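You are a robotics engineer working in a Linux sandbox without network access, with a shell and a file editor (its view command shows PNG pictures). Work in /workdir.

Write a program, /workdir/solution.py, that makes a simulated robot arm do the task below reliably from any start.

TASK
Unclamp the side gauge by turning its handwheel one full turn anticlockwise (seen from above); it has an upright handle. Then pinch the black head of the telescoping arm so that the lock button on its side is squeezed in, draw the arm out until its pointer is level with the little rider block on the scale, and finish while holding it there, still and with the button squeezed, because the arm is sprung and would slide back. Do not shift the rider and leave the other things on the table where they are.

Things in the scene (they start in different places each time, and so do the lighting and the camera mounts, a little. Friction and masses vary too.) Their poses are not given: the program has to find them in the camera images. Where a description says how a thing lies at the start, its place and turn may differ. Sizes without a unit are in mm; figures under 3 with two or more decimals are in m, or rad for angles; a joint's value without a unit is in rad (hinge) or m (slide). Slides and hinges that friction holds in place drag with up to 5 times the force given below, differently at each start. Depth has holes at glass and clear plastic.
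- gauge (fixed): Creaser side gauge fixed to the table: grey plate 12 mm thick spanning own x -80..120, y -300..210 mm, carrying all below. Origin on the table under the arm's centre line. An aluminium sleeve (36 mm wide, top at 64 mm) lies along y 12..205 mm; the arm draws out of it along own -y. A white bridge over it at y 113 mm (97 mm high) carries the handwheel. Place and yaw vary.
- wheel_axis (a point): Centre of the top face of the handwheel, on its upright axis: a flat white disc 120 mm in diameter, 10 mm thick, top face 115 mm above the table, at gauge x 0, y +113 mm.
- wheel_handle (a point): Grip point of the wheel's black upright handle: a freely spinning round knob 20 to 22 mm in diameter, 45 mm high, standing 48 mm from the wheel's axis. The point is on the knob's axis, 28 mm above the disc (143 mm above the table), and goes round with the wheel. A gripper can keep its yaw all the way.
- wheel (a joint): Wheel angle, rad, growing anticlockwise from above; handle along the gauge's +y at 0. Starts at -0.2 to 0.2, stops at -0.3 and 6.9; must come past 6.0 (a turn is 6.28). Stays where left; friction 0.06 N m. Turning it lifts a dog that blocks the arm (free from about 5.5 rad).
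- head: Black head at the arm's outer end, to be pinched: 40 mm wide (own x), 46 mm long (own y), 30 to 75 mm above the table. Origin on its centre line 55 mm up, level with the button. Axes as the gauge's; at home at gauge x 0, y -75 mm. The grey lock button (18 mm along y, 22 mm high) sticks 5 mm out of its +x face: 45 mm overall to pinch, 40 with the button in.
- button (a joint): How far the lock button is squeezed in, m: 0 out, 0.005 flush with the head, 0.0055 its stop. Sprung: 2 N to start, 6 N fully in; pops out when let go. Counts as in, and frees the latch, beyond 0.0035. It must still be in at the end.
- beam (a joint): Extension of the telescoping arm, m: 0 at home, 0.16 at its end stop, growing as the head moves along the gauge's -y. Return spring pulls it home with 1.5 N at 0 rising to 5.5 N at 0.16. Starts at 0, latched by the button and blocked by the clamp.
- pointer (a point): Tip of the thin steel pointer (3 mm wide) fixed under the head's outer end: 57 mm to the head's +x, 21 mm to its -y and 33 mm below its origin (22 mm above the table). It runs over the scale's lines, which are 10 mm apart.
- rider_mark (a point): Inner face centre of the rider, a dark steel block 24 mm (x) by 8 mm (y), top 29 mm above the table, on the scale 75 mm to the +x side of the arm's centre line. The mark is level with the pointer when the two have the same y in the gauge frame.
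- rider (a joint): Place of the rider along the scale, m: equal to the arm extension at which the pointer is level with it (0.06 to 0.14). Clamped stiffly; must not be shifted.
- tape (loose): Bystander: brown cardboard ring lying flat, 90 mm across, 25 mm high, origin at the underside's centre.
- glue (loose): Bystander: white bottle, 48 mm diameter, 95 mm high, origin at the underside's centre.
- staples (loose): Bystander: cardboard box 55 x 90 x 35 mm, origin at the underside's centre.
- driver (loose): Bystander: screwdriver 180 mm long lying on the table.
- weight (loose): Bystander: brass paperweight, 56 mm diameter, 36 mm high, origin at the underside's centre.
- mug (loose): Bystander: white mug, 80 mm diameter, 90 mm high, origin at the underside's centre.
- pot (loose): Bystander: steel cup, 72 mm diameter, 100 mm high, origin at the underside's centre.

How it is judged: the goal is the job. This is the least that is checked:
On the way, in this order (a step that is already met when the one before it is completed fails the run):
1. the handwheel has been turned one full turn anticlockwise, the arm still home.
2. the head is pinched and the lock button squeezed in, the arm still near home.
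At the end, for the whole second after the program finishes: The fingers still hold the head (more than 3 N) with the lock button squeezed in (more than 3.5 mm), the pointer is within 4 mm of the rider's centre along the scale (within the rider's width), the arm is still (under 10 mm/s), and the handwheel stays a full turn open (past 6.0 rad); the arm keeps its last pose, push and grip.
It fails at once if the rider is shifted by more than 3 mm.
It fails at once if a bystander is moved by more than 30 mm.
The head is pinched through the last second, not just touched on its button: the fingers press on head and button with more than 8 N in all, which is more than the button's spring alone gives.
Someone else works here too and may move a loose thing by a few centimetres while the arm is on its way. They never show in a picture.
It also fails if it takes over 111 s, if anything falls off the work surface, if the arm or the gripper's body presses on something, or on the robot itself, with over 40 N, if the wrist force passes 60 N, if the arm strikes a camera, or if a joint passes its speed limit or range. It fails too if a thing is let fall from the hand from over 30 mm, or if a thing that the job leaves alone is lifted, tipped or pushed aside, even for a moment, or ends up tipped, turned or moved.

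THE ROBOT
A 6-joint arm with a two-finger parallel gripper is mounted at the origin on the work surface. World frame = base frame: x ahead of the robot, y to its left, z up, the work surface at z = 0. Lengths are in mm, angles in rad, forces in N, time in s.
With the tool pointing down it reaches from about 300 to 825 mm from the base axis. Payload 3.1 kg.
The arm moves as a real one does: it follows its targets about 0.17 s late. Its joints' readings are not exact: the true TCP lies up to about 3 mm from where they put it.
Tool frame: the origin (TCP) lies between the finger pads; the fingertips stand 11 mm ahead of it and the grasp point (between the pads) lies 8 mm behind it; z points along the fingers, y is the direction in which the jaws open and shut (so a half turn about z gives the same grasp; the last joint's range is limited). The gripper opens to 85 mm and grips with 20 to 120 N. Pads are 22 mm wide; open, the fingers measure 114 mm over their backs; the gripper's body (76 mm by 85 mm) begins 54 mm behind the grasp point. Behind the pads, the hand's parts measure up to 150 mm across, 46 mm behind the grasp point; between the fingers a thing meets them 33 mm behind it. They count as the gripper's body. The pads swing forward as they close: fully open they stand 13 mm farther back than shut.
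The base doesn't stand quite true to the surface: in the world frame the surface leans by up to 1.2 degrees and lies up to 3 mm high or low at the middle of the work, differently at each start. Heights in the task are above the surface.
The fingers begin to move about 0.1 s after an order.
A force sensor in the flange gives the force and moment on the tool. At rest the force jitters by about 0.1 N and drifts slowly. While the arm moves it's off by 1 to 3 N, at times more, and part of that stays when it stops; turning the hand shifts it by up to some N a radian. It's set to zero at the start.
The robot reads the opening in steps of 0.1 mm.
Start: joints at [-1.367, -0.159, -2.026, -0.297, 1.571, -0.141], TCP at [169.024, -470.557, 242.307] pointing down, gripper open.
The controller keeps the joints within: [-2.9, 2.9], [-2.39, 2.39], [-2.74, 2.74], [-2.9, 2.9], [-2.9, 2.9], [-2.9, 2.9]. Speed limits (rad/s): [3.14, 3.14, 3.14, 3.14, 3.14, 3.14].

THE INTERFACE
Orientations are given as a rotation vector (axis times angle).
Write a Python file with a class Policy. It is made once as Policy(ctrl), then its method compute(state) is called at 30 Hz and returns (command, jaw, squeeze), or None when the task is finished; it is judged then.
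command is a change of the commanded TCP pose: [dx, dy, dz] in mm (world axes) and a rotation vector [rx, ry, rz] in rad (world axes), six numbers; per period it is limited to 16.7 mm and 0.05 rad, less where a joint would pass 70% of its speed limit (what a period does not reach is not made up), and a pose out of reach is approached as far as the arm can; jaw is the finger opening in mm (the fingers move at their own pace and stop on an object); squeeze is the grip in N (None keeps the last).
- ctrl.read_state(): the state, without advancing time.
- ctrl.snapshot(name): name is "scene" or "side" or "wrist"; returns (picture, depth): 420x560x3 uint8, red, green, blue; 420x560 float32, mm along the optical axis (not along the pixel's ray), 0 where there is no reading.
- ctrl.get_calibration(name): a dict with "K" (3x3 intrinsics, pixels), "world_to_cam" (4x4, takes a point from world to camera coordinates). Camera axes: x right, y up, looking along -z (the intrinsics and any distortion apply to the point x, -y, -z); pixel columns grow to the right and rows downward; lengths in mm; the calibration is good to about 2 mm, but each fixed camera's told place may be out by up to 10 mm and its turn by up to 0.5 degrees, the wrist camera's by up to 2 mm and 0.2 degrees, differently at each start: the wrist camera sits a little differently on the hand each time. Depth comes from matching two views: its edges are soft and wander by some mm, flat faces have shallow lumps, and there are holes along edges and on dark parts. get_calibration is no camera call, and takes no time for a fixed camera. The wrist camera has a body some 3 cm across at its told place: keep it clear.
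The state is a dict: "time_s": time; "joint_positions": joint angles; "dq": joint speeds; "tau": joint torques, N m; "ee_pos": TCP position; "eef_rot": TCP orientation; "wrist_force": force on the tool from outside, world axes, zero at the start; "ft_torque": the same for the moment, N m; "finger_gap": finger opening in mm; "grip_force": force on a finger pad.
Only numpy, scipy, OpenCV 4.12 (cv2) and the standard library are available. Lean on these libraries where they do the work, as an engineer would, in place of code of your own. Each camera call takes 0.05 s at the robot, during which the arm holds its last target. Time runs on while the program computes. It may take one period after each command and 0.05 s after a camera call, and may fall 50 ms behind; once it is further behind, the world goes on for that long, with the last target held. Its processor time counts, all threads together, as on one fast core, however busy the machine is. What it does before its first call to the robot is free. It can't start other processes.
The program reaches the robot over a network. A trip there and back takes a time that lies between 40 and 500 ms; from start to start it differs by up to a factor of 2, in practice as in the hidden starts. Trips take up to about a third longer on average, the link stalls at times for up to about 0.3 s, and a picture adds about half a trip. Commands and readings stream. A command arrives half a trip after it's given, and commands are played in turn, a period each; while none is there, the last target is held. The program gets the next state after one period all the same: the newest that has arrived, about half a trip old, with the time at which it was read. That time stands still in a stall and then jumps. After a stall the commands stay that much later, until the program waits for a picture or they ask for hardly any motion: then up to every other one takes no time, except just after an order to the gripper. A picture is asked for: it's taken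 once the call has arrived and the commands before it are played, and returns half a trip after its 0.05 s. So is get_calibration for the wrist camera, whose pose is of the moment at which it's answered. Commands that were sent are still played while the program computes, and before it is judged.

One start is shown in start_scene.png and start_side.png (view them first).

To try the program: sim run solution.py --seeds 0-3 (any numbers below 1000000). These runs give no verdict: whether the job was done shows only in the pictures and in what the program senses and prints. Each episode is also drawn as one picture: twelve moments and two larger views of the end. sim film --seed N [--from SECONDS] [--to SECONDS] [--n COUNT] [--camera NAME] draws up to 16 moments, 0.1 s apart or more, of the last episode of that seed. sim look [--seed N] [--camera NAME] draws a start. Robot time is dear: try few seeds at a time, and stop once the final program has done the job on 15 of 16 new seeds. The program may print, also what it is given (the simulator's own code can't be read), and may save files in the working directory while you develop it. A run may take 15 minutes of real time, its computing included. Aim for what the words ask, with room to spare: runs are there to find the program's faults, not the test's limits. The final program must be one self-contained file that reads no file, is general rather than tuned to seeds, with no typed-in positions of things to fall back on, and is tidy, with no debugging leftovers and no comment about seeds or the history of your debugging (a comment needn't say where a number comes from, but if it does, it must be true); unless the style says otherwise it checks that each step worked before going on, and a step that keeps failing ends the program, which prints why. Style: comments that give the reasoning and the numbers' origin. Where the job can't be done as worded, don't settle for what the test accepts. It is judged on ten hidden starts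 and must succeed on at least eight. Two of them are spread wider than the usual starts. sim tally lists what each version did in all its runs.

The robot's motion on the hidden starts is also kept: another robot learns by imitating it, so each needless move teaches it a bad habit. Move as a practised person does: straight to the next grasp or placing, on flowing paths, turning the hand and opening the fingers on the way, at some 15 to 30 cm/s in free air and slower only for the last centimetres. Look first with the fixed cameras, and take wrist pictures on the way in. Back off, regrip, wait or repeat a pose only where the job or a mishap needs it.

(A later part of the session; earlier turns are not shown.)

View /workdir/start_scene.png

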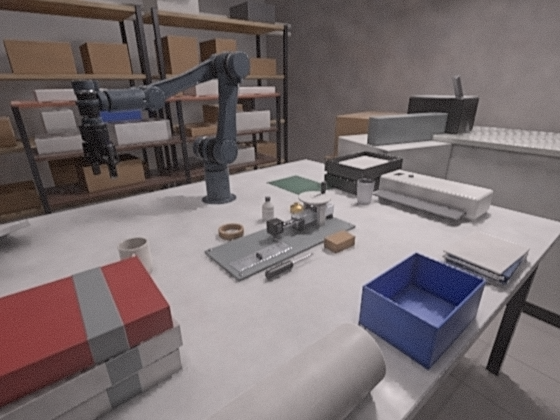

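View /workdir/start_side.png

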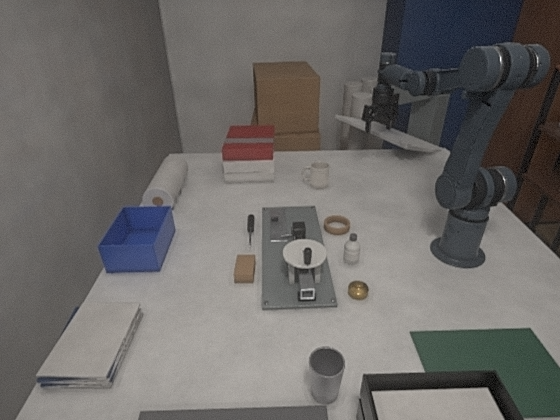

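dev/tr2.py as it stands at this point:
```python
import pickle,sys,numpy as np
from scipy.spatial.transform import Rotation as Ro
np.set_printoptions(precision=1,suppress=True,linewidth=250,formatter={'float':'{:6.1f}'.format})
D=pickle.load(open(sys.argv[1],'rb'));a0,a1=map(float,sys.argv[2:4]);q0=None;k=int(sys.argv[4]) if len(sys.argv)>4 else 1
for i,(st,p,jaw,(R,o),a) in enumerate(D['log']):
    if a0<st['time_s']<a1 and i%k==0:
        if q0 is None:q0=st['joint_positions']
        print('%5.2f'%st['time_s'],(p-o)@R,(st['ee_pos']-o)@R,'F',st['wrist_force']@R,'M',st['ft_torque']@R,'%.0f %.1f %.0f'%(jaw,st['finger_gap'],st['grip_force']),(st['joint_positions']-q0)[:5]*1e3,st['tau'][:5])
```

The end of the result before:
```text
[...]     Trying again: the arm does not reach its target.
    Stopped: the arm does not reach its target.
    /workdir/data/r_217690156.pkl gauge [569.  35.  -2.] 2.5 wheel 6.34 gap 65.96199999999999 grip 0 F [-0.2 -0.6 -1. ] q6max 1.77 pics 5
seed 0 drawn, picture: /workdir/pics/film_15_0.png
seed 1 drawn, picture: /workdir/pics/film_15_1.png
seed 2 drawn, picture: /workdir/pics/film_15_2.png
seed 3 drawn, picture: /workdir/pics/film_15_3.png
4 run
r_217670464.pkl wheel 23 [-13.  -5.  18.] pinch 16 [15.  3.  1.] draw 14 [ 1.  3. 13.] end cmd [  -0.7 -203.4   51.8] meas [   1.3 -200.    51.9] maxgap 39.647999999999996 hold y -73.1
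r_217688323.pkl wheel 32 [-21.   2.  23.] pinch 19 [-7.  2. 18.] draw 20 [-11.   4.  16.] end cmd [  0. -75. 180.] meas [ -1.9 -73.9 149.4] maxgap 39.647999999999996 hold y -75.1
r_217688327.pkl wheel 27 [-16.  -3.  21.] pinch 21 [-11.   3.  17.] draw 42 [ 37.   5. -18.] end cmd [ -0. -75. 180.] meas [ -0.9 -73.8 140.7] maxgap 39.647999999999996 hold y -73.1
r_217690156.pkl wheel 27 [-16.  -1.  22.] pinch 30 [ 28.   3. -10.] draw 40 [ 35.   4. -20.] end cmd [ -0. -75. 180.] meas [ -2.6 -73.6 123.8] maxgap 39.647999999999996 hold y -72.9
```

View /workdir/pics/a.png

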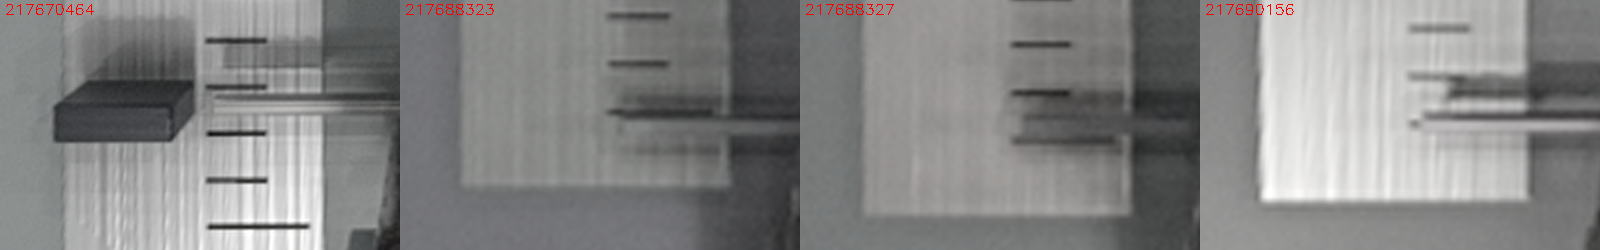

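```bash
cd /workdir; python3 dev/tr2.py data/r_217688327.pkl 13.5 21 4 | cut -c1-170; echo;  python3 dev/tr2.py data/r_217670464.pkl 14 22 4| cut -c1-170;echo; python3 dev/tr2.py data/r_217688323.pkl 6 11 4 | cut -c1-130
```

```text
13.51 [  -1.0  -75.2   62.9] [  -1.0  -81.5  131.8] F [   4.5   -0.5    0.3] M [  -0.0   -0.2    0.0] 66 66.0 0 [   0.0    0.0    0.0    0.0    0.0] [   3.8  -12.5    9.6
13.63 [  -1.0  -75.0   51.7] [  -1.1  -74.1  112.1] F [   4.4    1.6   -0.1] M [   0.2   -0.2   -0.0] 66 66.0 0 [  10.1   38.7  -19.9  -58.3    8.6] [   3.6  -12.8    9.2
13.78 [  -1.0  -75.0   49.0] [  -1.1  -72.4   89.6] F [   4.7   -1.3    1.4] M [  -0.0   -0.2    0.0] 66 66.0 0 [  14.5   86.9  -38.9 -125.3    6.5] [   3.7  -13.6    8.7
13.88 [  -1.0  -75.0   49.7] [  -1.4  -71.3   73.0] F [   4.4   -1.6   -0.3] M [  -0.0   -0.2    0.0] 47 66.0 0 [  16.4  124.7  -50.3 -173.7    7.3] [   3.7  -14.9    8.7
14.03 [  -1.0  -75.0   50.6] [  -1.8  -70.8   56.0] F [   4.2   -0.5    0.2] M [  -0.0   -0.2    0.0] 44 66.0 0 [  17.4  164.9  -59.9 -222.5    7.7] [   2.8  -16.4    8.6
14.17 [  -1.0  -75.0   51.0] [  -1.4  -71.0   50.2] F [   4.7   -0.7    0.6] M [  -0.0   -0.2    0.0] 41 66.0 0 [  17.3  180.0  -62.6 -241.6    7.7] [  -1.4  -15.9    8.0
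14.31 [  -1.0  -75.0   51.0] [  -1.1  -71.4   49.8] F [   6.4   -1.0    0.9] M [  -0.0   -0.6   -0.0] 37 51.7 1 [  17.3  182.1  -62.8 -245.5    5.9] [  -4.5  -16.5    7.8
14.43 [  -1.0  -75.0   51.0] [  -0.2  -71.7   50.7] F [   9.8    0.9    1.8] M [   0.3   -1.0    0.0] 0 44.2 2 [  16.2  181.6  -62.0 -246.9    7.5] [  -5.6  -21.8    7.8 
14.56 [  -1.0  -75.0   51.0] [   0.0  -72.9   50.9] F [  10.3    0.7    5.8] M [   0.3   -1.2    0.0] 0 41.2 3 [  14.7  181.5  -61.8 -247.2    6.0] [  -5.1  -24.7    7.9 
14.68 [  -1.0  -75.3   51.1] [   0.1  -73.2   51.1] F [   7.0    1.3   10.9] M [   0.3   -0.2   -0.0] 0 39.8 20 [  14.3  181.2  -61.8 -247.2    5.9] [  -5.3  -24.8    7.9
14.83 [  -1.0  -79.1   51.1] [   0.1  -73.2   51.1] F [   7.0    0.9    9.7] M [   0.3   -0.2   -0.0] 0 39.8 20 [  14.2  181.2  -61.8 -247.1    5.9] [  -5.3  -24.8    8.0
14.96 [  -1.0  -87.9   51.2] [   0.1  -73.2   51.2] F [   5.6    1.3   10.6] M [   0.3    0.2   -0.0] 0 39.6 39 [  14.2  181.1  -61.7 -247.0    5.9] [  -5.4  -24.7    8.0
15.11 [  -1.0  -99.7   51.2] [   0.1  -73.2   51.2] F [   6.0    1.8   11.1] M [   0.3    0.2   -0.0] 0 39.6 39 [  14.1  181.1  -61.8 -247.1    5.9] [  -5.9  -25.3    7.9
15.23 [  -1.0 -111.7   51.3] [   0.1  -75.2   51.2] F [   1.8    1.5   14.2] M [   0.4    0.9    0.1] 0 39.6 40 [  10.7  180.9  -62.0 -246.9    5.9] [  -6.5  -26.7    6.7
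15.38 [  -1.0 -123.7   51.4] [   0.2  -81.9   51.1] F [  -4.8    1.8   16.8] M [   0.4    2.0   -0.0] 0 39.6 40 [  -1.2  180.3  -62.8 -246.6    5.9] [  -6.9  -26.4    6.0
15.51 [  -1.1 -135.7   51.6] [   0.2  -92.3   51.2] F [  -5.0    2.0   16.8] M [   0.5    1.9    0.0] 0 39.6 40 [ -19.6  179.4  -64.2 -246.6    5.8] [  -6.5  -26.4    5.8
15.64 [  -1.1 -147.7   51.7] [   0.2 -104.1   51.2] F [  -3.8    2.4   16.3] M [   0.6    1.8    0.0] 0 39.6 40 [ -40.2  179.0  -65.1 -246.6    5.4] [  -6.5  -26.5    5.9
15.78 [  -1.2 -159.7   51.8] [   0.3 -116.1   51.3] F [  -3.7    3.1   14.9] M [   0.6    1.6    0.0] 0 39.6 40 [ -61.2  179.0  -65.3 -246.6    5.4] [  -6.5  -26.4    6.0
15.91 [  -1.2 -171.7   51.9] [   0.2 -127.9   51.3] F [   4.5    3.9    8.8] M [   0.6    0.3    0.0] 0 39.6 39 [ -82.1  179.3  -65.1 -246.8    5.7] [  -6.7  -24.8    7.5
16.04 [  -1.1 -182.4   51.9] [   0.2 -139.5   51.4] F [  21.3    2.8   -1.4] M [   0.6   -2.4   -0.0] 0 39.5 38 [-102.7  180.0  -64.6 -247.2    6.4] [  -7.3  -21.9   10.5
16.17 [  -0.9 -188.5   51.8] [   0.0 -150.0   51.6] F [  38.2    3.4  -14.9] M [   0.6   -5.3   -0.1] 0 39.5 38 [-121.4  180.8  -63.6 -247.4    7.4] [  -8.5  -17.9   12.4
16.30 [  -0.6 -189.9   51.7] [   0.1 -161.4   51.7] F [  40.6    3.4  -18.6] M [   0.6   -5.5   -0.1] 0 39.5 38 [-141.3  182.8  -61.2 -247.2    7.7] [  -9.2  -19.4   13.3
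16.40 [  -0.5 -189.9   51.6] [   0.1 -169.8   51.7] F [  38.8    3.2  -17.4] M [   0.7   -5.4   -0.1] 0 39.5 38 [-155.9  184.6  -58.5 -246.2    7.8] [  -9.3  -19.1   13.3
16.56 [  -0.5 -189.9   51.6] [   0.1 -180.2   51.7] F [  35.6    3.6  -14.6] M [   0.7   -4.8   -0.1] 0 39.5 38 [-173.6  187.3  -54.5 -244.5    7.7] [  -9.0  -18.4   13.9
16.71 [  -0.5 -189.9   51.6] [   0.2 -184.3   51.6] F [  30.5    4.5  -10.3] M [   0.7   -3.9   -0.1] 0 39.5 38 [-180.7  188.7  -52.5 -243.6    7.4] [  -9.0  -17.2   14.7
16.84 [  -0.5 -189.9   51.6] [   0.2 -185.2   51.6] F [  28.3    4.4   -8.7] M [   0.7   -3.4   -0.1] 0 39.5 38 [-182.0  189.0  -52.0 -243.3    7.3] [  -9.2  -16.6   15.1
16.95 [  -0.5 -189.9   51.6] [   0.2 -185.3   51.6] F [  27.9    4.2   -8.3] M [   0.7   -3.4   -0.1] 0 39.5 38 [-182.2  189.0  -51.9 -243.3    7.3] [  -9.2  -16.6   15.2
17.11 [  -0.5 -189.9   51.6] [   0.2 -185.3   51.6] F [  27.6    4.3   -8.1] M [   0.7   -3.4   -0.1] 0 39.5 38 [-182.2  189.1  -51.9 -243.2    7.3] [  -9.2  -16.6   15.3
17.24 [  -0.5 -189.9   51.6] [   0.2 -185.3   51.6] F [  27.8    4.4   -8.2] M [   0.7   -3.4   -0.1] 0 39.5 38 [-182.2  189.1  -51.9 -243.2    7.3] [  -9.2  -16.6   15.2
17.38 [  -0.5 -189.9   51.6] [   0.2 -185.3   51.6] F [  27.9    4.1   -8.4] M [   0.7   -3.4   -0.1] 0 39.5 38 [-182.2  189.1  -51.9 -243.2    7.3] [  -9.2  -16.6   15.2
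17.46 [  -0.5 -189.9   51.6] [   0.2 -185.3   51.6] F [  27.6    4.4   -8.4] M [   0.7   -3.4   -0.1] 0 39.5 38 [-182.2  189.1  -51.9 -243.2    7.3] [  -9.2  -16.6   15.2
17.63 [  -0.5 -189.9   51.6] [   0.2 -185.3   51.6] F [  27.7    4.3   -8.5] M [   0.7   -3.4   -0.1] 0 39.5 38 [-182.2  189.1  -51.9 -243.2    7.3] [  -9.2  -16.6   15.2
17.77 [  -0.5 -189.9   51.6] [   0.2 -185.3   51.6] F [  27.5    4.0   -8.4] M [   0.7   -3.4   -0.1] 0 39.5 38 [-182.2  189.1  -51.9 -243.2    7.3] [  -9.2  -16.5   15.2
17.90 [  -0.5 -189.9   51.6] [   0.2 -185.3   51.6] F [  27.5    4.2   -8.2] M [   0.7   -3.4   -0.1] 0 39.5 38 [-182.2  189.1  -51.9 -243.2    7.3] [  -9.2  -16.6   15.2
18.04 [  -0.5 -189.9   51.6] [   0.2 -185.3   51.6] F [  27.7    4.2   -8.4] M [   0.7   -3.4   -0.1] 0 39.5 38 [-182.2  189.1  -51.9 -243.2    7.3] [  -9.2  -16.6   15.2
18.18 [  -0.5 -189.9   51.6] [   0.2 -185.3   51.6] F [  27.9    4.4   -8.5] M [   0.7   -3.4   -0.1] 0 39.5 38 [-182.2  189.1  -51.9 -243.2    7.3] [  -9.2  -16.6   15.2
18.30 [  -0.5 -189.9   51.6] [   0.2 -185.3   51.6] F [  28.1    4.1   -8.3] M [   0.7   -3.4   -0.1] 0 39.5 38 [-182.2  189.1  -51.9 -243.2    7.3] [  -9.2  -16.6   15.2
18.38 [  -0.5 -189.9   51.6] [   0.2 -185.3   51.6] F [  27.4    4.3   -8.3] M [   0.7   -3.4   -0.0] 0 39.5 38 [-182.2  189.1  -51.9 -243.2    7.3] [  -9.2  -16.6   15.2
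18.57 [  -0.5 -189.9   51.6] [   0.2 -185.3   51.6] F [  27.6    4.1   -8.1] M [   0.7   -3.4   -0.1] 0 39.5 38 [-182.2  189.1  -51.9 -243.2    7.3] [  -9.2  -16.6   15.2
18.71 [  -0.5 -189.9   51.6] [   0.2 -185.3   51.6] F [  27.6    4.3   -8.2] M [   0.7   -3.4   -0.1] 0 39.5 38 [-182.2  189.1  -51.9 -243.2    7.3] [  -9.2  -16.6   15.2
18.83 [  -0.5 -189.9   51.6] [   0.2 -185.3   51.6] F [  27.5    4.2   -8.2] M [   0.7   -3.4   -0.1] 0 39.5 38 [-182.2  189.1  -51.9 -243.2    7.3] [  -9.2  -16.6   15.2
18.95 [  -0.5 -189.9   51.6] [   0.2 -185.3   51.6] F [  27.7    4.2   -8.5] M [   0.7   -3.4   -0.1] 0 39.5 38 [-182.2  189.1  -51.9 -243.2    7.3] [  -9.2  -16.6   15.2
19.11 [  -0.5 -189.9   51.6] [   0.2 -185.3   51.6] F [  27.8    3.9   -8.2] M [   0.7   -3.4   -0.1] 0 39.5 38 [-182.2  189.1  -51.9 -243.2    7.3] [  -9.2  -16.6   15.2
19.24 [  -0.5 -189.9   51.6] [   0.2 -185.3   51.6] F [  27.4    4.3   -8.3] M [   0.7   -3.4   -0.1] 0 39.5 38 [-182.2  189.1  -51.9 -243.2    7.3] [  -9.2  -16.6   15.2
19.38 [  -0.5 -189.9   51.6] [   0.2 -185.3   51.6] F [  27.5    4.2   -8.4] M [   0.7   -3.4   -0.1] 0 39.5 38 [-182.2  189.1  -51.9 -243.2    7.3] [  -9.2  -16.6   15.2
19.51 [  -0.5 -188.3   51.6] [   0.2 -185.3   51.6] F [  27.8    4.0   -8.4] M [   0.7   -3.4   -0.1] 0 39.5 38 [-182.2  189.1  -51.9 -243.2    7.3] [  -9.2  -16.6   15.2
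19.62 [  -0.5 -182.0   51.6] [   0.2 -185.3   51.6] F [  27.8    4.2   -8.1] M [   0.7   -3.4   -0.1] 0 39.5 38 [-182.2  189.1  -51.9 -243.2    7.3] [  -9.2  -16.6   15.2
19.77 [  -0.5 -171.1   51.6] [   0.2 -185.3   51.6] F [  27.9    4.3   -8.4] M [   0.7   -3.4   -0.1] 0 39.5 38 [-182.2  189.1  -51.9 -243.2    7.3] [  -8.6  -16.7   15.2
19.90 [  -0.4 -159.1   51.6] [   0.2 -185.3   51.6] F [  27.4    4.2   -8.5] M [   0.7   -3.4   -0.1] 0 39.5 38 [-182.2  189.1  -51.9 -243.2    7.3] [  -1.0  -18.6   13.6
20.02 [  -0.3 -147.1   51.6] [   0.3 -184.0   51.6] F [  21.9    2.8   -5.5] M [   0.5   -2.5    0.1] 0 39.5 39 [-179.7  188.9  -52.1 -243.1    6.6] [   1.5  -22.1   10.4
20.14 [  -0.3 -135.1   51.6] [   0.4 -178.3   51.5] F [  -0.6    1.3    9.4] M [   0.7    1.2    0.1] 0 39.5 41 [-168.9  188.1  -53.0 -242.5    4.0] [   2.9  -28.4    6.8
20.29 [  -0.2 -123.1   51.6] [   0.4 -166.5   51.4] F [  -7.0    1.8   17.2] M [   0.7    2.0    0.2] 0 39.5 42 [-148.3  185.5  -56.3 -242.7    3.1] [   2.8  -26.7    6.5
20.43 [  -0.2 -111.1   51.6] [   0.4 -154.0   51.3] F [  -7.4    1.6   17.3] M [   0.7    1.9    0.2] 0 39.5 42 [-126.6  183.0  -59.3 -242.8    3.1] [   2.8  -26.3    6.4
20.52 [  -0.1  -99.1   51.6] [   0.4 -145.8   51.3] F [  -7.9    0.6   17.6] M [   0.6    1.9    0.2] 0 39.5 42 [-112.4  181.7  -60.8 -242.8    3.1] [   2.8  -26.1    6.4
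20.71 [  -0.1  -87.4   51.6] [   0.3 -129.3   51.3] F [  -9.4    1.1   17.2] M [   0.6    2.0    0.2] 0 39.5 42 [ -83.6  179.9  -62.8 -242.8    3.1] [   2.8  -25.7    6.6
20.81 [  -0.0  -78.7   51.6] [   0.3 -120.4   51.2] F [ -11.4    0.0   18.5] M [   0.5    2.1    0.2] 0 39.5 42 [ -67.9  179.3  -63.2 -242.8    3.1] [   2.9  -25.5    6.8
20.96 [  -0.0  -75.3   51.6] [   0.3 -106.9   51.2] F [ -10.4    0.1   19.4] M [   0.5    2.1    0.2] 0 39.5 42 [ -44.2  179.1  -63.3 -242.8    3.1] [   2.8  -25.0    8.0

14.11 [  -1.0  -75.0   56.1] [  -1.3  -77.8  123.0] F [   0.8   -1.2    0.7] M [   0.0    0.0    0.0] 66 66.0 0 [   0.0    0.0    0.0    0.0    0.0] [   3.7  -10.2    9.1
14.20 [  -1.0  -75.0   49.6] [  -1.7  -73.1  108.5] F [  -0.5   -1.7    0.6] M [  -0.0   -0.0    0.0] 66 66.0 0 [   6.2   34.5  -12.8  -47.4    7.6] [   3.9  -10.8    8.6
14.34 [  -1.0  -75.0   49.2] [  -1.7  -71.4   86.6] F [  -0.2   -0.5   -0.8] M [   0.0    0.0    0.0] 49 66.0 0 [  10.6   89.7  -29.6 -118.9    6.3] [   3.7  -11.4    8.1
14.51 [  -1.0  -75.0   50.1] [  -2.0  -70.4   63.9] F [  -0.6   -1.4   -0.5] M [   0.0    0.0    0.0] 46 66.0 0 [  13.0  150.1  -43.2 -191.9    7.3] [   3.8  -13.7    8.0
14.64 [  -1.0  -75.0   51.0] [  -2.1  -70.4   53.5] F [  -0.7   -0.7    0.1] M [  -0.0    0.0    0.0] 42 66.0 0 [  13.2  179.1  -48.2 -225.5    7.3] [   0.4  -14.2    7.6
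14.75 [  -1.0  -75.0   51.0] [  -2.0  -70.4   50.6] F [  -0.1   -1.3    0.3] M [  -0.0    0.0    0.0] 39 65.5 0 [  13.3  187.9  -49.2 -235.6    7.4] [  -4.0  -13.6    7.3
14.91 [  -1.0  -75.0   51.0] [  -0.7  -71.0   51.2] F [   3.6    0.8    4.3] M [   0.3   -0.9    0.0] 0 46.5 2 [  11.7  189.0  -48.5 -239.8    7.5] [  -5.1  -14.6    7.0 
15.05 [  -1.0  -75.0   51.0] [  -0.1  -72.8   51.5] F [   4.7    1.1    5.3] M [   0.3   -1.0    0.1] 0 42.8 3 [   9.2  188.7  -48.2 -240.0    5.3] [  -4.5  -20.1    7.1 
15.15 [  -1.0  -75.0   51.0] [   0.3  -73.1   51.7] F [  12.6    1.5    1.5] M [   0.4   -2.3    0.1] 0 40.4 7 [   8.4  188.8  -47.7 -240.2    5.2] [  -4.2  -20.8    7.2 
15.27 [  -0.9  -75.8   51.1] [   0.6  -74.8   51.7] F [   4.1    0.6   10.0] M [   0.3   -0.5    0.1] 0 39.8 22 [   5.4  188.5  -48.1 -240.1    5.0] [  -3.8  -20.8    7.2
15.44 [  -0.9  -80.8   51.1] [   0.6  -74.6   51.7] F [   5.4    0.9    8.6] M [   0.3   -0.7    0.0] 0 39.8 22 [   5.6  188.5  -48.0 -240.1    5.0] [  -4.1  -20.8    7.3
15.58 [  -0.9  -90.8   51.1] [   0.6  -74.6   51.8] F [   4.1    0.8    9.7] M [   0.3   -0.4    0.0] 0 39.6 39 [   5.7  188.4  -48.0 -240.1    5.0] [  -4.2  -20.7    7.5
15.72 [  -0.9 -102.8   51.2] [   0.6  -74.6   51.8] F [   4.7    0.5    9.7] M [   0.3   -0.5    0.0] 0 39.6 39 [   5.7  188.4  -48.0 -240.1    5.0] [  -4.3  -21.9    6.6
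15.83 [  -0.9 -114.8   51.3] [   0.7  -75.3   51.8] F [  -2.0    2.1   13.6] M [   0.4    0.6    0.2] 0 39.6 39 [   4.2  188.2  -48.3 -239.9    5.4] [  -6.7  -24.9    1.9
15.99 [  -0.9 -126.8   51.4] [   0.7  -83.4   51.8] F [  -1.2    1.3   13.2] M [   0.4    0.1    0.1] 0 39.6 39 [ -11.2  183.9  -54.1 -240.1    5.4] [  -6.5  -24.2    2.5
16.11 [  -0.9 -138.8   51.4] [   0.8  -92.9   51.8] F [  -1.2    1.8   12.1] M [   0.5   -0.2    0.1] 0 39.6 39 [ -29.2  179.2  -60.7 -241.1    5.4] [  -6.2  -24.1    2.4
16.24 [  -0.9 -150.8   51.5] [   0.8 -104.6   51.8] F [   0.8    2.1   11.4] M [   0.5   -0.4    0.2] 0 39.6 39 [ -51.7  174.0  -68.6 -243.5    5.5] [  -6.2  -24.2    2.4
16.37 [  -0.9 -162.8   51.6] [   0.9 -115.7   51.8] F [   1.6    2.4   11.0] M [   0.6   -0.6    0.1] 0 39.6 39 [ -73.3  169.6  -75.5 -245.4    5.6] [  -6.2  -24.4    2.3
16.50 [  -0.9 -174.8   51.6] [   0.9 -127.7   51.8] F [   3.2    2.7    9.1] M [   0.6   -0.8    0.1] 0 39.6 39 [ -96.5  165.3  -81.9 -247.2    5.7] [  -6.3  -24.7    2.2
16.65 [  -0.9 -186.7   51.7] [   1.0 -141.1   51.8] F [   4.1    3.1    8.4] M [   0.7   -1.0    0.1] 0 39.6 39 [-122.6  161.3  -88.2 -248.9    5.8] [  -6.5  -25.0    2.1
16.78 [  -0.9 -196.3   51.7] [   1.1 -153.0   51.8] F [   4.3    2.8    7.1] M [   0.7   -1.2    0.1] 0 39.6 39 [-145.9  158.4  -92.8 -250.1    5.9] [  -6.6  -25.2    2.0
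16.79 [  -0.8 -200.8   51.8] [   1.1 -153.8   51.8] F [   4.9    3.2    7.1] M [   0.7   -1.2    0.1] 0 39.6 39 [-147.4  158.2  -93.0 -250.2    5.9] [  -6.6  -25.2    2.0
17.03 [  -0.8 -201.4   51.8] [   1.2 -175.3   51.9] F [   7.1    3.6    5.7] M [   0.8   -1.4    0.1] 0 39.6 38 [-189.6  154.6  -99.0 -251.7    6.1] [  -6.5  -25.5    1.9
17.17 [  -0.8 -201.4   51.8] [   1.2 -182.5   51.9] F [   6.5    4.4    5.6] M [   0.8   -1.6    0.1] 0 39.6 38 [-203.8  153.8 -100.4 -252.2    6.3] [  -7.9  -25.7    1.8
17.30 [  -0.8 -201.4   51.8] [   1.3 -189.9   51.9] F [   7.1    4.4    5.9] M [   0.8   -1.6    0.1] 0 39.6 38 [-218.3  153.2 -101.5 -252.4    6.2] [  -6.9  -25.7    1.8
17.46 [  -0.8 -201.4   51.8] [   1.3 -196.3   51.9] F [   7.7    4.1    4.8] M [   0.8   -1.6    0.1] 0 39.6 38 [-230.8  152.9 -102.1 -252.5    6.2] [  -6.7  -25.8    1.8
17.57 [  -0.8 -201.4   51.8] [   1.3 -197.7   51.9] F [   7.7    4.4    5.2] M [   0.8   -1.6    0.1] 0 39.6 38 [-233.7  152.9 -102.2 -252.5    6.3] [  -7.0  -25.8    1.8
18.17 [  -0.8 -201.4   51.8] [   1.3 -198.1   51.9] F [   7.6    4.3    5.3] M [   0.8   -1.6    0.0] 0 39.6 38 [-234.4  152.8 -102.2 -252.5    6.3] [  -7.2  -25.8    1.8
18.27 [  -0.8 -202.0   51.8] [   1.3 -198.1   51.9] F [   7.7    4.6    5.3] M [   0.8   -1.6    0.0] 0 39.6 38 [-234.4  152.9 -102.2 -252.5    6.3] [  -7.2  -25.8    1.8
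18.44 [  -0.7 -203.0   51.8] [   1.3 -198.1   51.9] F [   7.8    4.3    5.6] M [   0.8   -1.6    0.0] 0 39.6 38 [-234.4  152.9 -102.2 -252.5    6.3] [  -7.2  -25.8    1.8
18.58 [  -0.7 -203.4   51.8] [   1.3 -198.1   51.9] F [   7.5    4.3    5.5] M [   0.8   -1.6    0.0] 0 39.6 38 [-234.4  152.8 -102.2 -252.5    6.3] [  -7.8  -25.7    2.0
18.70 [  -0.7 -203.4   51.8] [   1.3 -198.5   51.9] F [   7.5    3.9    5.7] M [   0.8   -1.6    0.0] 0 39.6 38 [-235.1  152.8 -102.2 -252.5    6.3] [  -7.1  -25.7    2.1
18.82 [  -0.7 -203.4   51.8] [   1.3 -199.2   51.9] F [   7.0    4.6    5.5] M [   0.8   -1.5    0.0] 0 39.6 38 [-236.5  152.8 -102.3 -252.5    6.3] [  -7.2  -25.6    2.2
18.97 [  -0.7 -203.4   51.8] [   1.3 -199.9   51.9] F [   6.4    5.0    5.7] M [   0.8   -1.5    0.0] 0 39.6 38 [-237.9  152.8 -102.3 -252.5    6.3] [  -7.2  -25.5    2.4
18.97 [  -0.7 -203.4   51.8] [   1.3 -199.9   51.9] F [   6.4    5.0    5.7] M [   0.8   -1.5    0.0] 0 39.6 38 [-237.9  152.8 -102.3 -252.5    6.3] [  -7.2  -25.5    2.4

 6.11 [  -2.3  160.9  138.0] [  -1.9  160.5  138.8] F [  -0.4    0.2    0.3] M [  -0.0   -0.0   -0.0] 0 36.7 0 [   0.0    0.0    0
 6.26 [  -2.4  160.9  138.0] [  -1.9  160.7  138.7] F [  -1.2    0.5    2.6] M [   0.0    0.2   -0.0] 0 21.2 26 [   0.0    0.2   -
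 6.39 [  -4.0  160.9  138.0] [  -1.9  160.7  138.7] F [  -0.6    0.0    1.3] M [  -0.0    0.0   -0.0] 0 21.2 26 [   0.0    0.1   -
 6.53 [  -9.5  160.3  138.0] [  -1.9  160.7  138.7] F [  -0.5   -0.5    1.1] M [  -0.0    0.0   -0.0] 0 21.2 26 [  -0.0    0.1   -
 6.66 [ -19.2  157.6  138.0] [  -2.0  160.7  138.7] F [   0.7   -0.0    3.0] M [  -0.0   -0.2   -0.0] 0 21.2 26 [  -0.0   -0.1   -
 6.79 [ -30.4  151.2  138.0] [  -2.2  160.7  138.5] F [   1.5   -0.2   11.2] M [  -0.0   -0.2   -0.0] 0 21.2 27 [  -0.1   -0.9   -
 6.88 [ -39.7  141.4  138.1] [  -4.3  160.5  138.5] F [   2.1    0.2   12.0] M [  -0.0   -0.3   -0.0] 0 21.2 27 [  -0.3   -6.6  -1
 7.06 [ -46.0  129.4  138.2] [ -14.3  158.6  138.4] F [   2.2    0.2   11.2] M [   0.0   -0.4   -0.0] 0 21.2 27 [  -4.5  -34.8  -4
 7.18 [ -48.7  116.1  138.3] [ -24.3  154.1  138.4] F [   1.0    1.9   10.4] M [   0.2   -0.3   -0.0] 0 21.2 27 [ -13.2  -64.0  -7
 7.32 [ -47.7  102.7  138.3] [ -34.4  146.2  138.3] F [  -0.2    2.4   11.6] M [   0.5   -0.1    0.0] 0 21.2 27 [ -28.9  -94.8 -10
 7.42 [ -43.0   90.0  138.4] [ -40.8  138.0  138.2] F [  -3.1    4.3   12.6] M [   0.7    0.5    0.0] 0 21.2 27 [ -45.6 -115.4 -13
 7.57 [ -35.1   79.1  138.5] [ -46.0  125.4  138.2] F [ -11.8    5.6   17.0] M [   1.0    2.1    0.0] 0 21.2 27 [ -70.9 -133.4 -14
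 7.72 [ -24.6   70.8  138.7] [ -47.3  108.7  138.1] F [ -21.7    2.1   23.2] M [   0.3    4.2    0.0] 0 21.2 28 [-102.4 -139.3 -15
 7.86 [ -12.1   65.7  138.8] [ -44.9   96.2  138.2] F [  -5.6    2.0   15.0] M [   0.2    0.9    0.0] 0 21.2 27 [-127.6 -133.8 -15
 7.98 [   1.4   64.2  138.9] [ -38.8   84.7  138.3] F [  -4.4    0.5   14.3] M [   0.1    0.7    0.0] 0 21.2 27 [-147.5 -116.0 -13
 8.12 [  14.7   66.5  139.0] [ -29.2   74.9  138.5] F [  -3.4    0.6   11.8] M [   0.1    0.6   -0.0] 0 21.2 27 [-162.5  -88.2 -10
 8.25 [  26.8   72.4  139.0] [ -17.4   68.2  138.6] F [  -3.8    0.6   10.1] M [   0.1    0.5   -0.0] 0 21.2 27 [-170.7  -54.3  -6
 8.38 [  36.9   81.4  139.1] [  -5.2   65.2  138.7] F [  -3.1    0.5   11.3] M [   0.1    0.5   -0.0] 0 21.2 27 [-172.2  -20.3  -2
 8.53 [  44.2   92.8  139.2] [  10.6   66.0  138.8] F [  -4.3    3.8   11.4] M [   0.7    0.7    0.0] 0 21.2 27 [-168.6   22.4   2
 8.66 [  48.1  105.7  139.2] [  22.2   70.2  138.8] F [  -5.4    3.7   11.5] M [   0.7    0.9    0.0] 0 21.2 27 [-158.1   53.1   6
 8.79 [  48.2  119.2  139.3] [  32.8   77.6  138.9] F [  -5.8    2.5   12.5] M [   0.5    1.2    0.0] 0 21.2 27 [-142.5   80.9   9
 8.91 [  44.6  132.3  139.4] [  40.1   86.2  138.9] F [  -6.9    0.7   11.7] M [   0.2    1.2    0.0] 0 21.2 27 [-126.3   99.9  11
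 9.03 [  37.6  143.8  139.5] [  45.1   96.0  139.0] F [  -6.0   -0.5   12.2] M [   0.1    1.2    0.0] 0 21.2 27 [-107.0  113.5  13
 9.18 [  27.7  153.0  139.5] [  47.6  107.1  139.1] F [   2.4   -1.8    7.6] M [  -0.3   -0.4   -0.0] 0 21.2 26 [ -87.2  120.5  14
 9.32 [  15.9  159.1  139.5] [  47.4  117.4  139.1] F [  11.4   -0.8    3.2] M [  -0.1   -2.2   -0.0] 0 21.1 26 [ -70.4  120.8  14
 9.46 [   4.6  161.3  139.5] [  42.9  133.3  139.1] F [  14.6    3.3    3.2] M [   0.6   -2.7   -0.0] 0 21.1 26 [ -47.6  111.0  13
 9.57 [  -2.8  161.1  139.6] [  34.0  146.6  138.8] F [   2.7    1.1   10.6] M [   0.0   -0.5    0.0] 0 21.2 27 [ -24.7   91.5  11
 9.72 [  -5.8  160.8  139.6] [  22.3  155.0  138.8] F [   4.9    3.3    8.6] M [   0.7   -0.9   -0.0] 0 21.2 26 [ -11.7   62.9   7
 9.82 [  -6.2  160.7  139.7] [  12.8  158.8  138.7] F [   3.7    4.4    8.7] M [   0.8   -0.6    0.0] 0 21.2 26 [  -5.3   38.8   4
 9.98 [  -6.2  160.7  139.7] [   1.8  160.5  138.6] F [   1.9    5.2    8.2] M [   0.9   -0.4    0.0] 0 21.2 26 [  -2.6   10.2   1
10.12 [  -6.2  160.7  139.7] [  -3.1  160.5  138.6] F [   1.2    4.5    9.3] M [   0.8   -0.2    0.0] 66 21.2 26 [  -2.7   -3.2   
10.24 [  -6.2  160.5  139.9] [  -4.5  160.4  138.5] F [   1.2    3.8    8.9] M [   0.7   -0.2    0.0] 66 21.2 26 [  -2.8   -6.8   
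10.38 [  -6.2  154.9  145.5] [  -4.8  160.3  138.5] F [   1.3    3.5    8.8] M [   0.7   -0.2    0.0] 66 21.2 26 [  -2.8   -7.8   
10.53 [  -6.0  136.0  159.9] [  -6.4  158.5  136.2] F [  -0.4   -0.2    0.4] M [  -0.0   -0.0   -0.0] 66 36.9 0 [  -5.2   -7.1  -1
10.66 [  -5.5  103.8  175.0] [  -6.3  158.6  137.4] F [   0.1    0.1    0.4] M [  -0.0   -0.0   -0.0] 66 56.8 0 [  -5.0   -9.6  -1
10.75 [  -4.8   67.7  184.1] [  -8.2  158.4  139.7] F [   0.2    0.9   -0.8] M [   0.0   -0.0    0.0] 66 65.8 0 [  -5.3  -18.2  -1
10.93 [  -3.8   30.6  188.3] [  -7.9  137.4  156.5] F [   0.2    0.6    0.4] M [   0.1   -0.0   -0.0] 66 66.0 0 [ -43.4  -52.4
```

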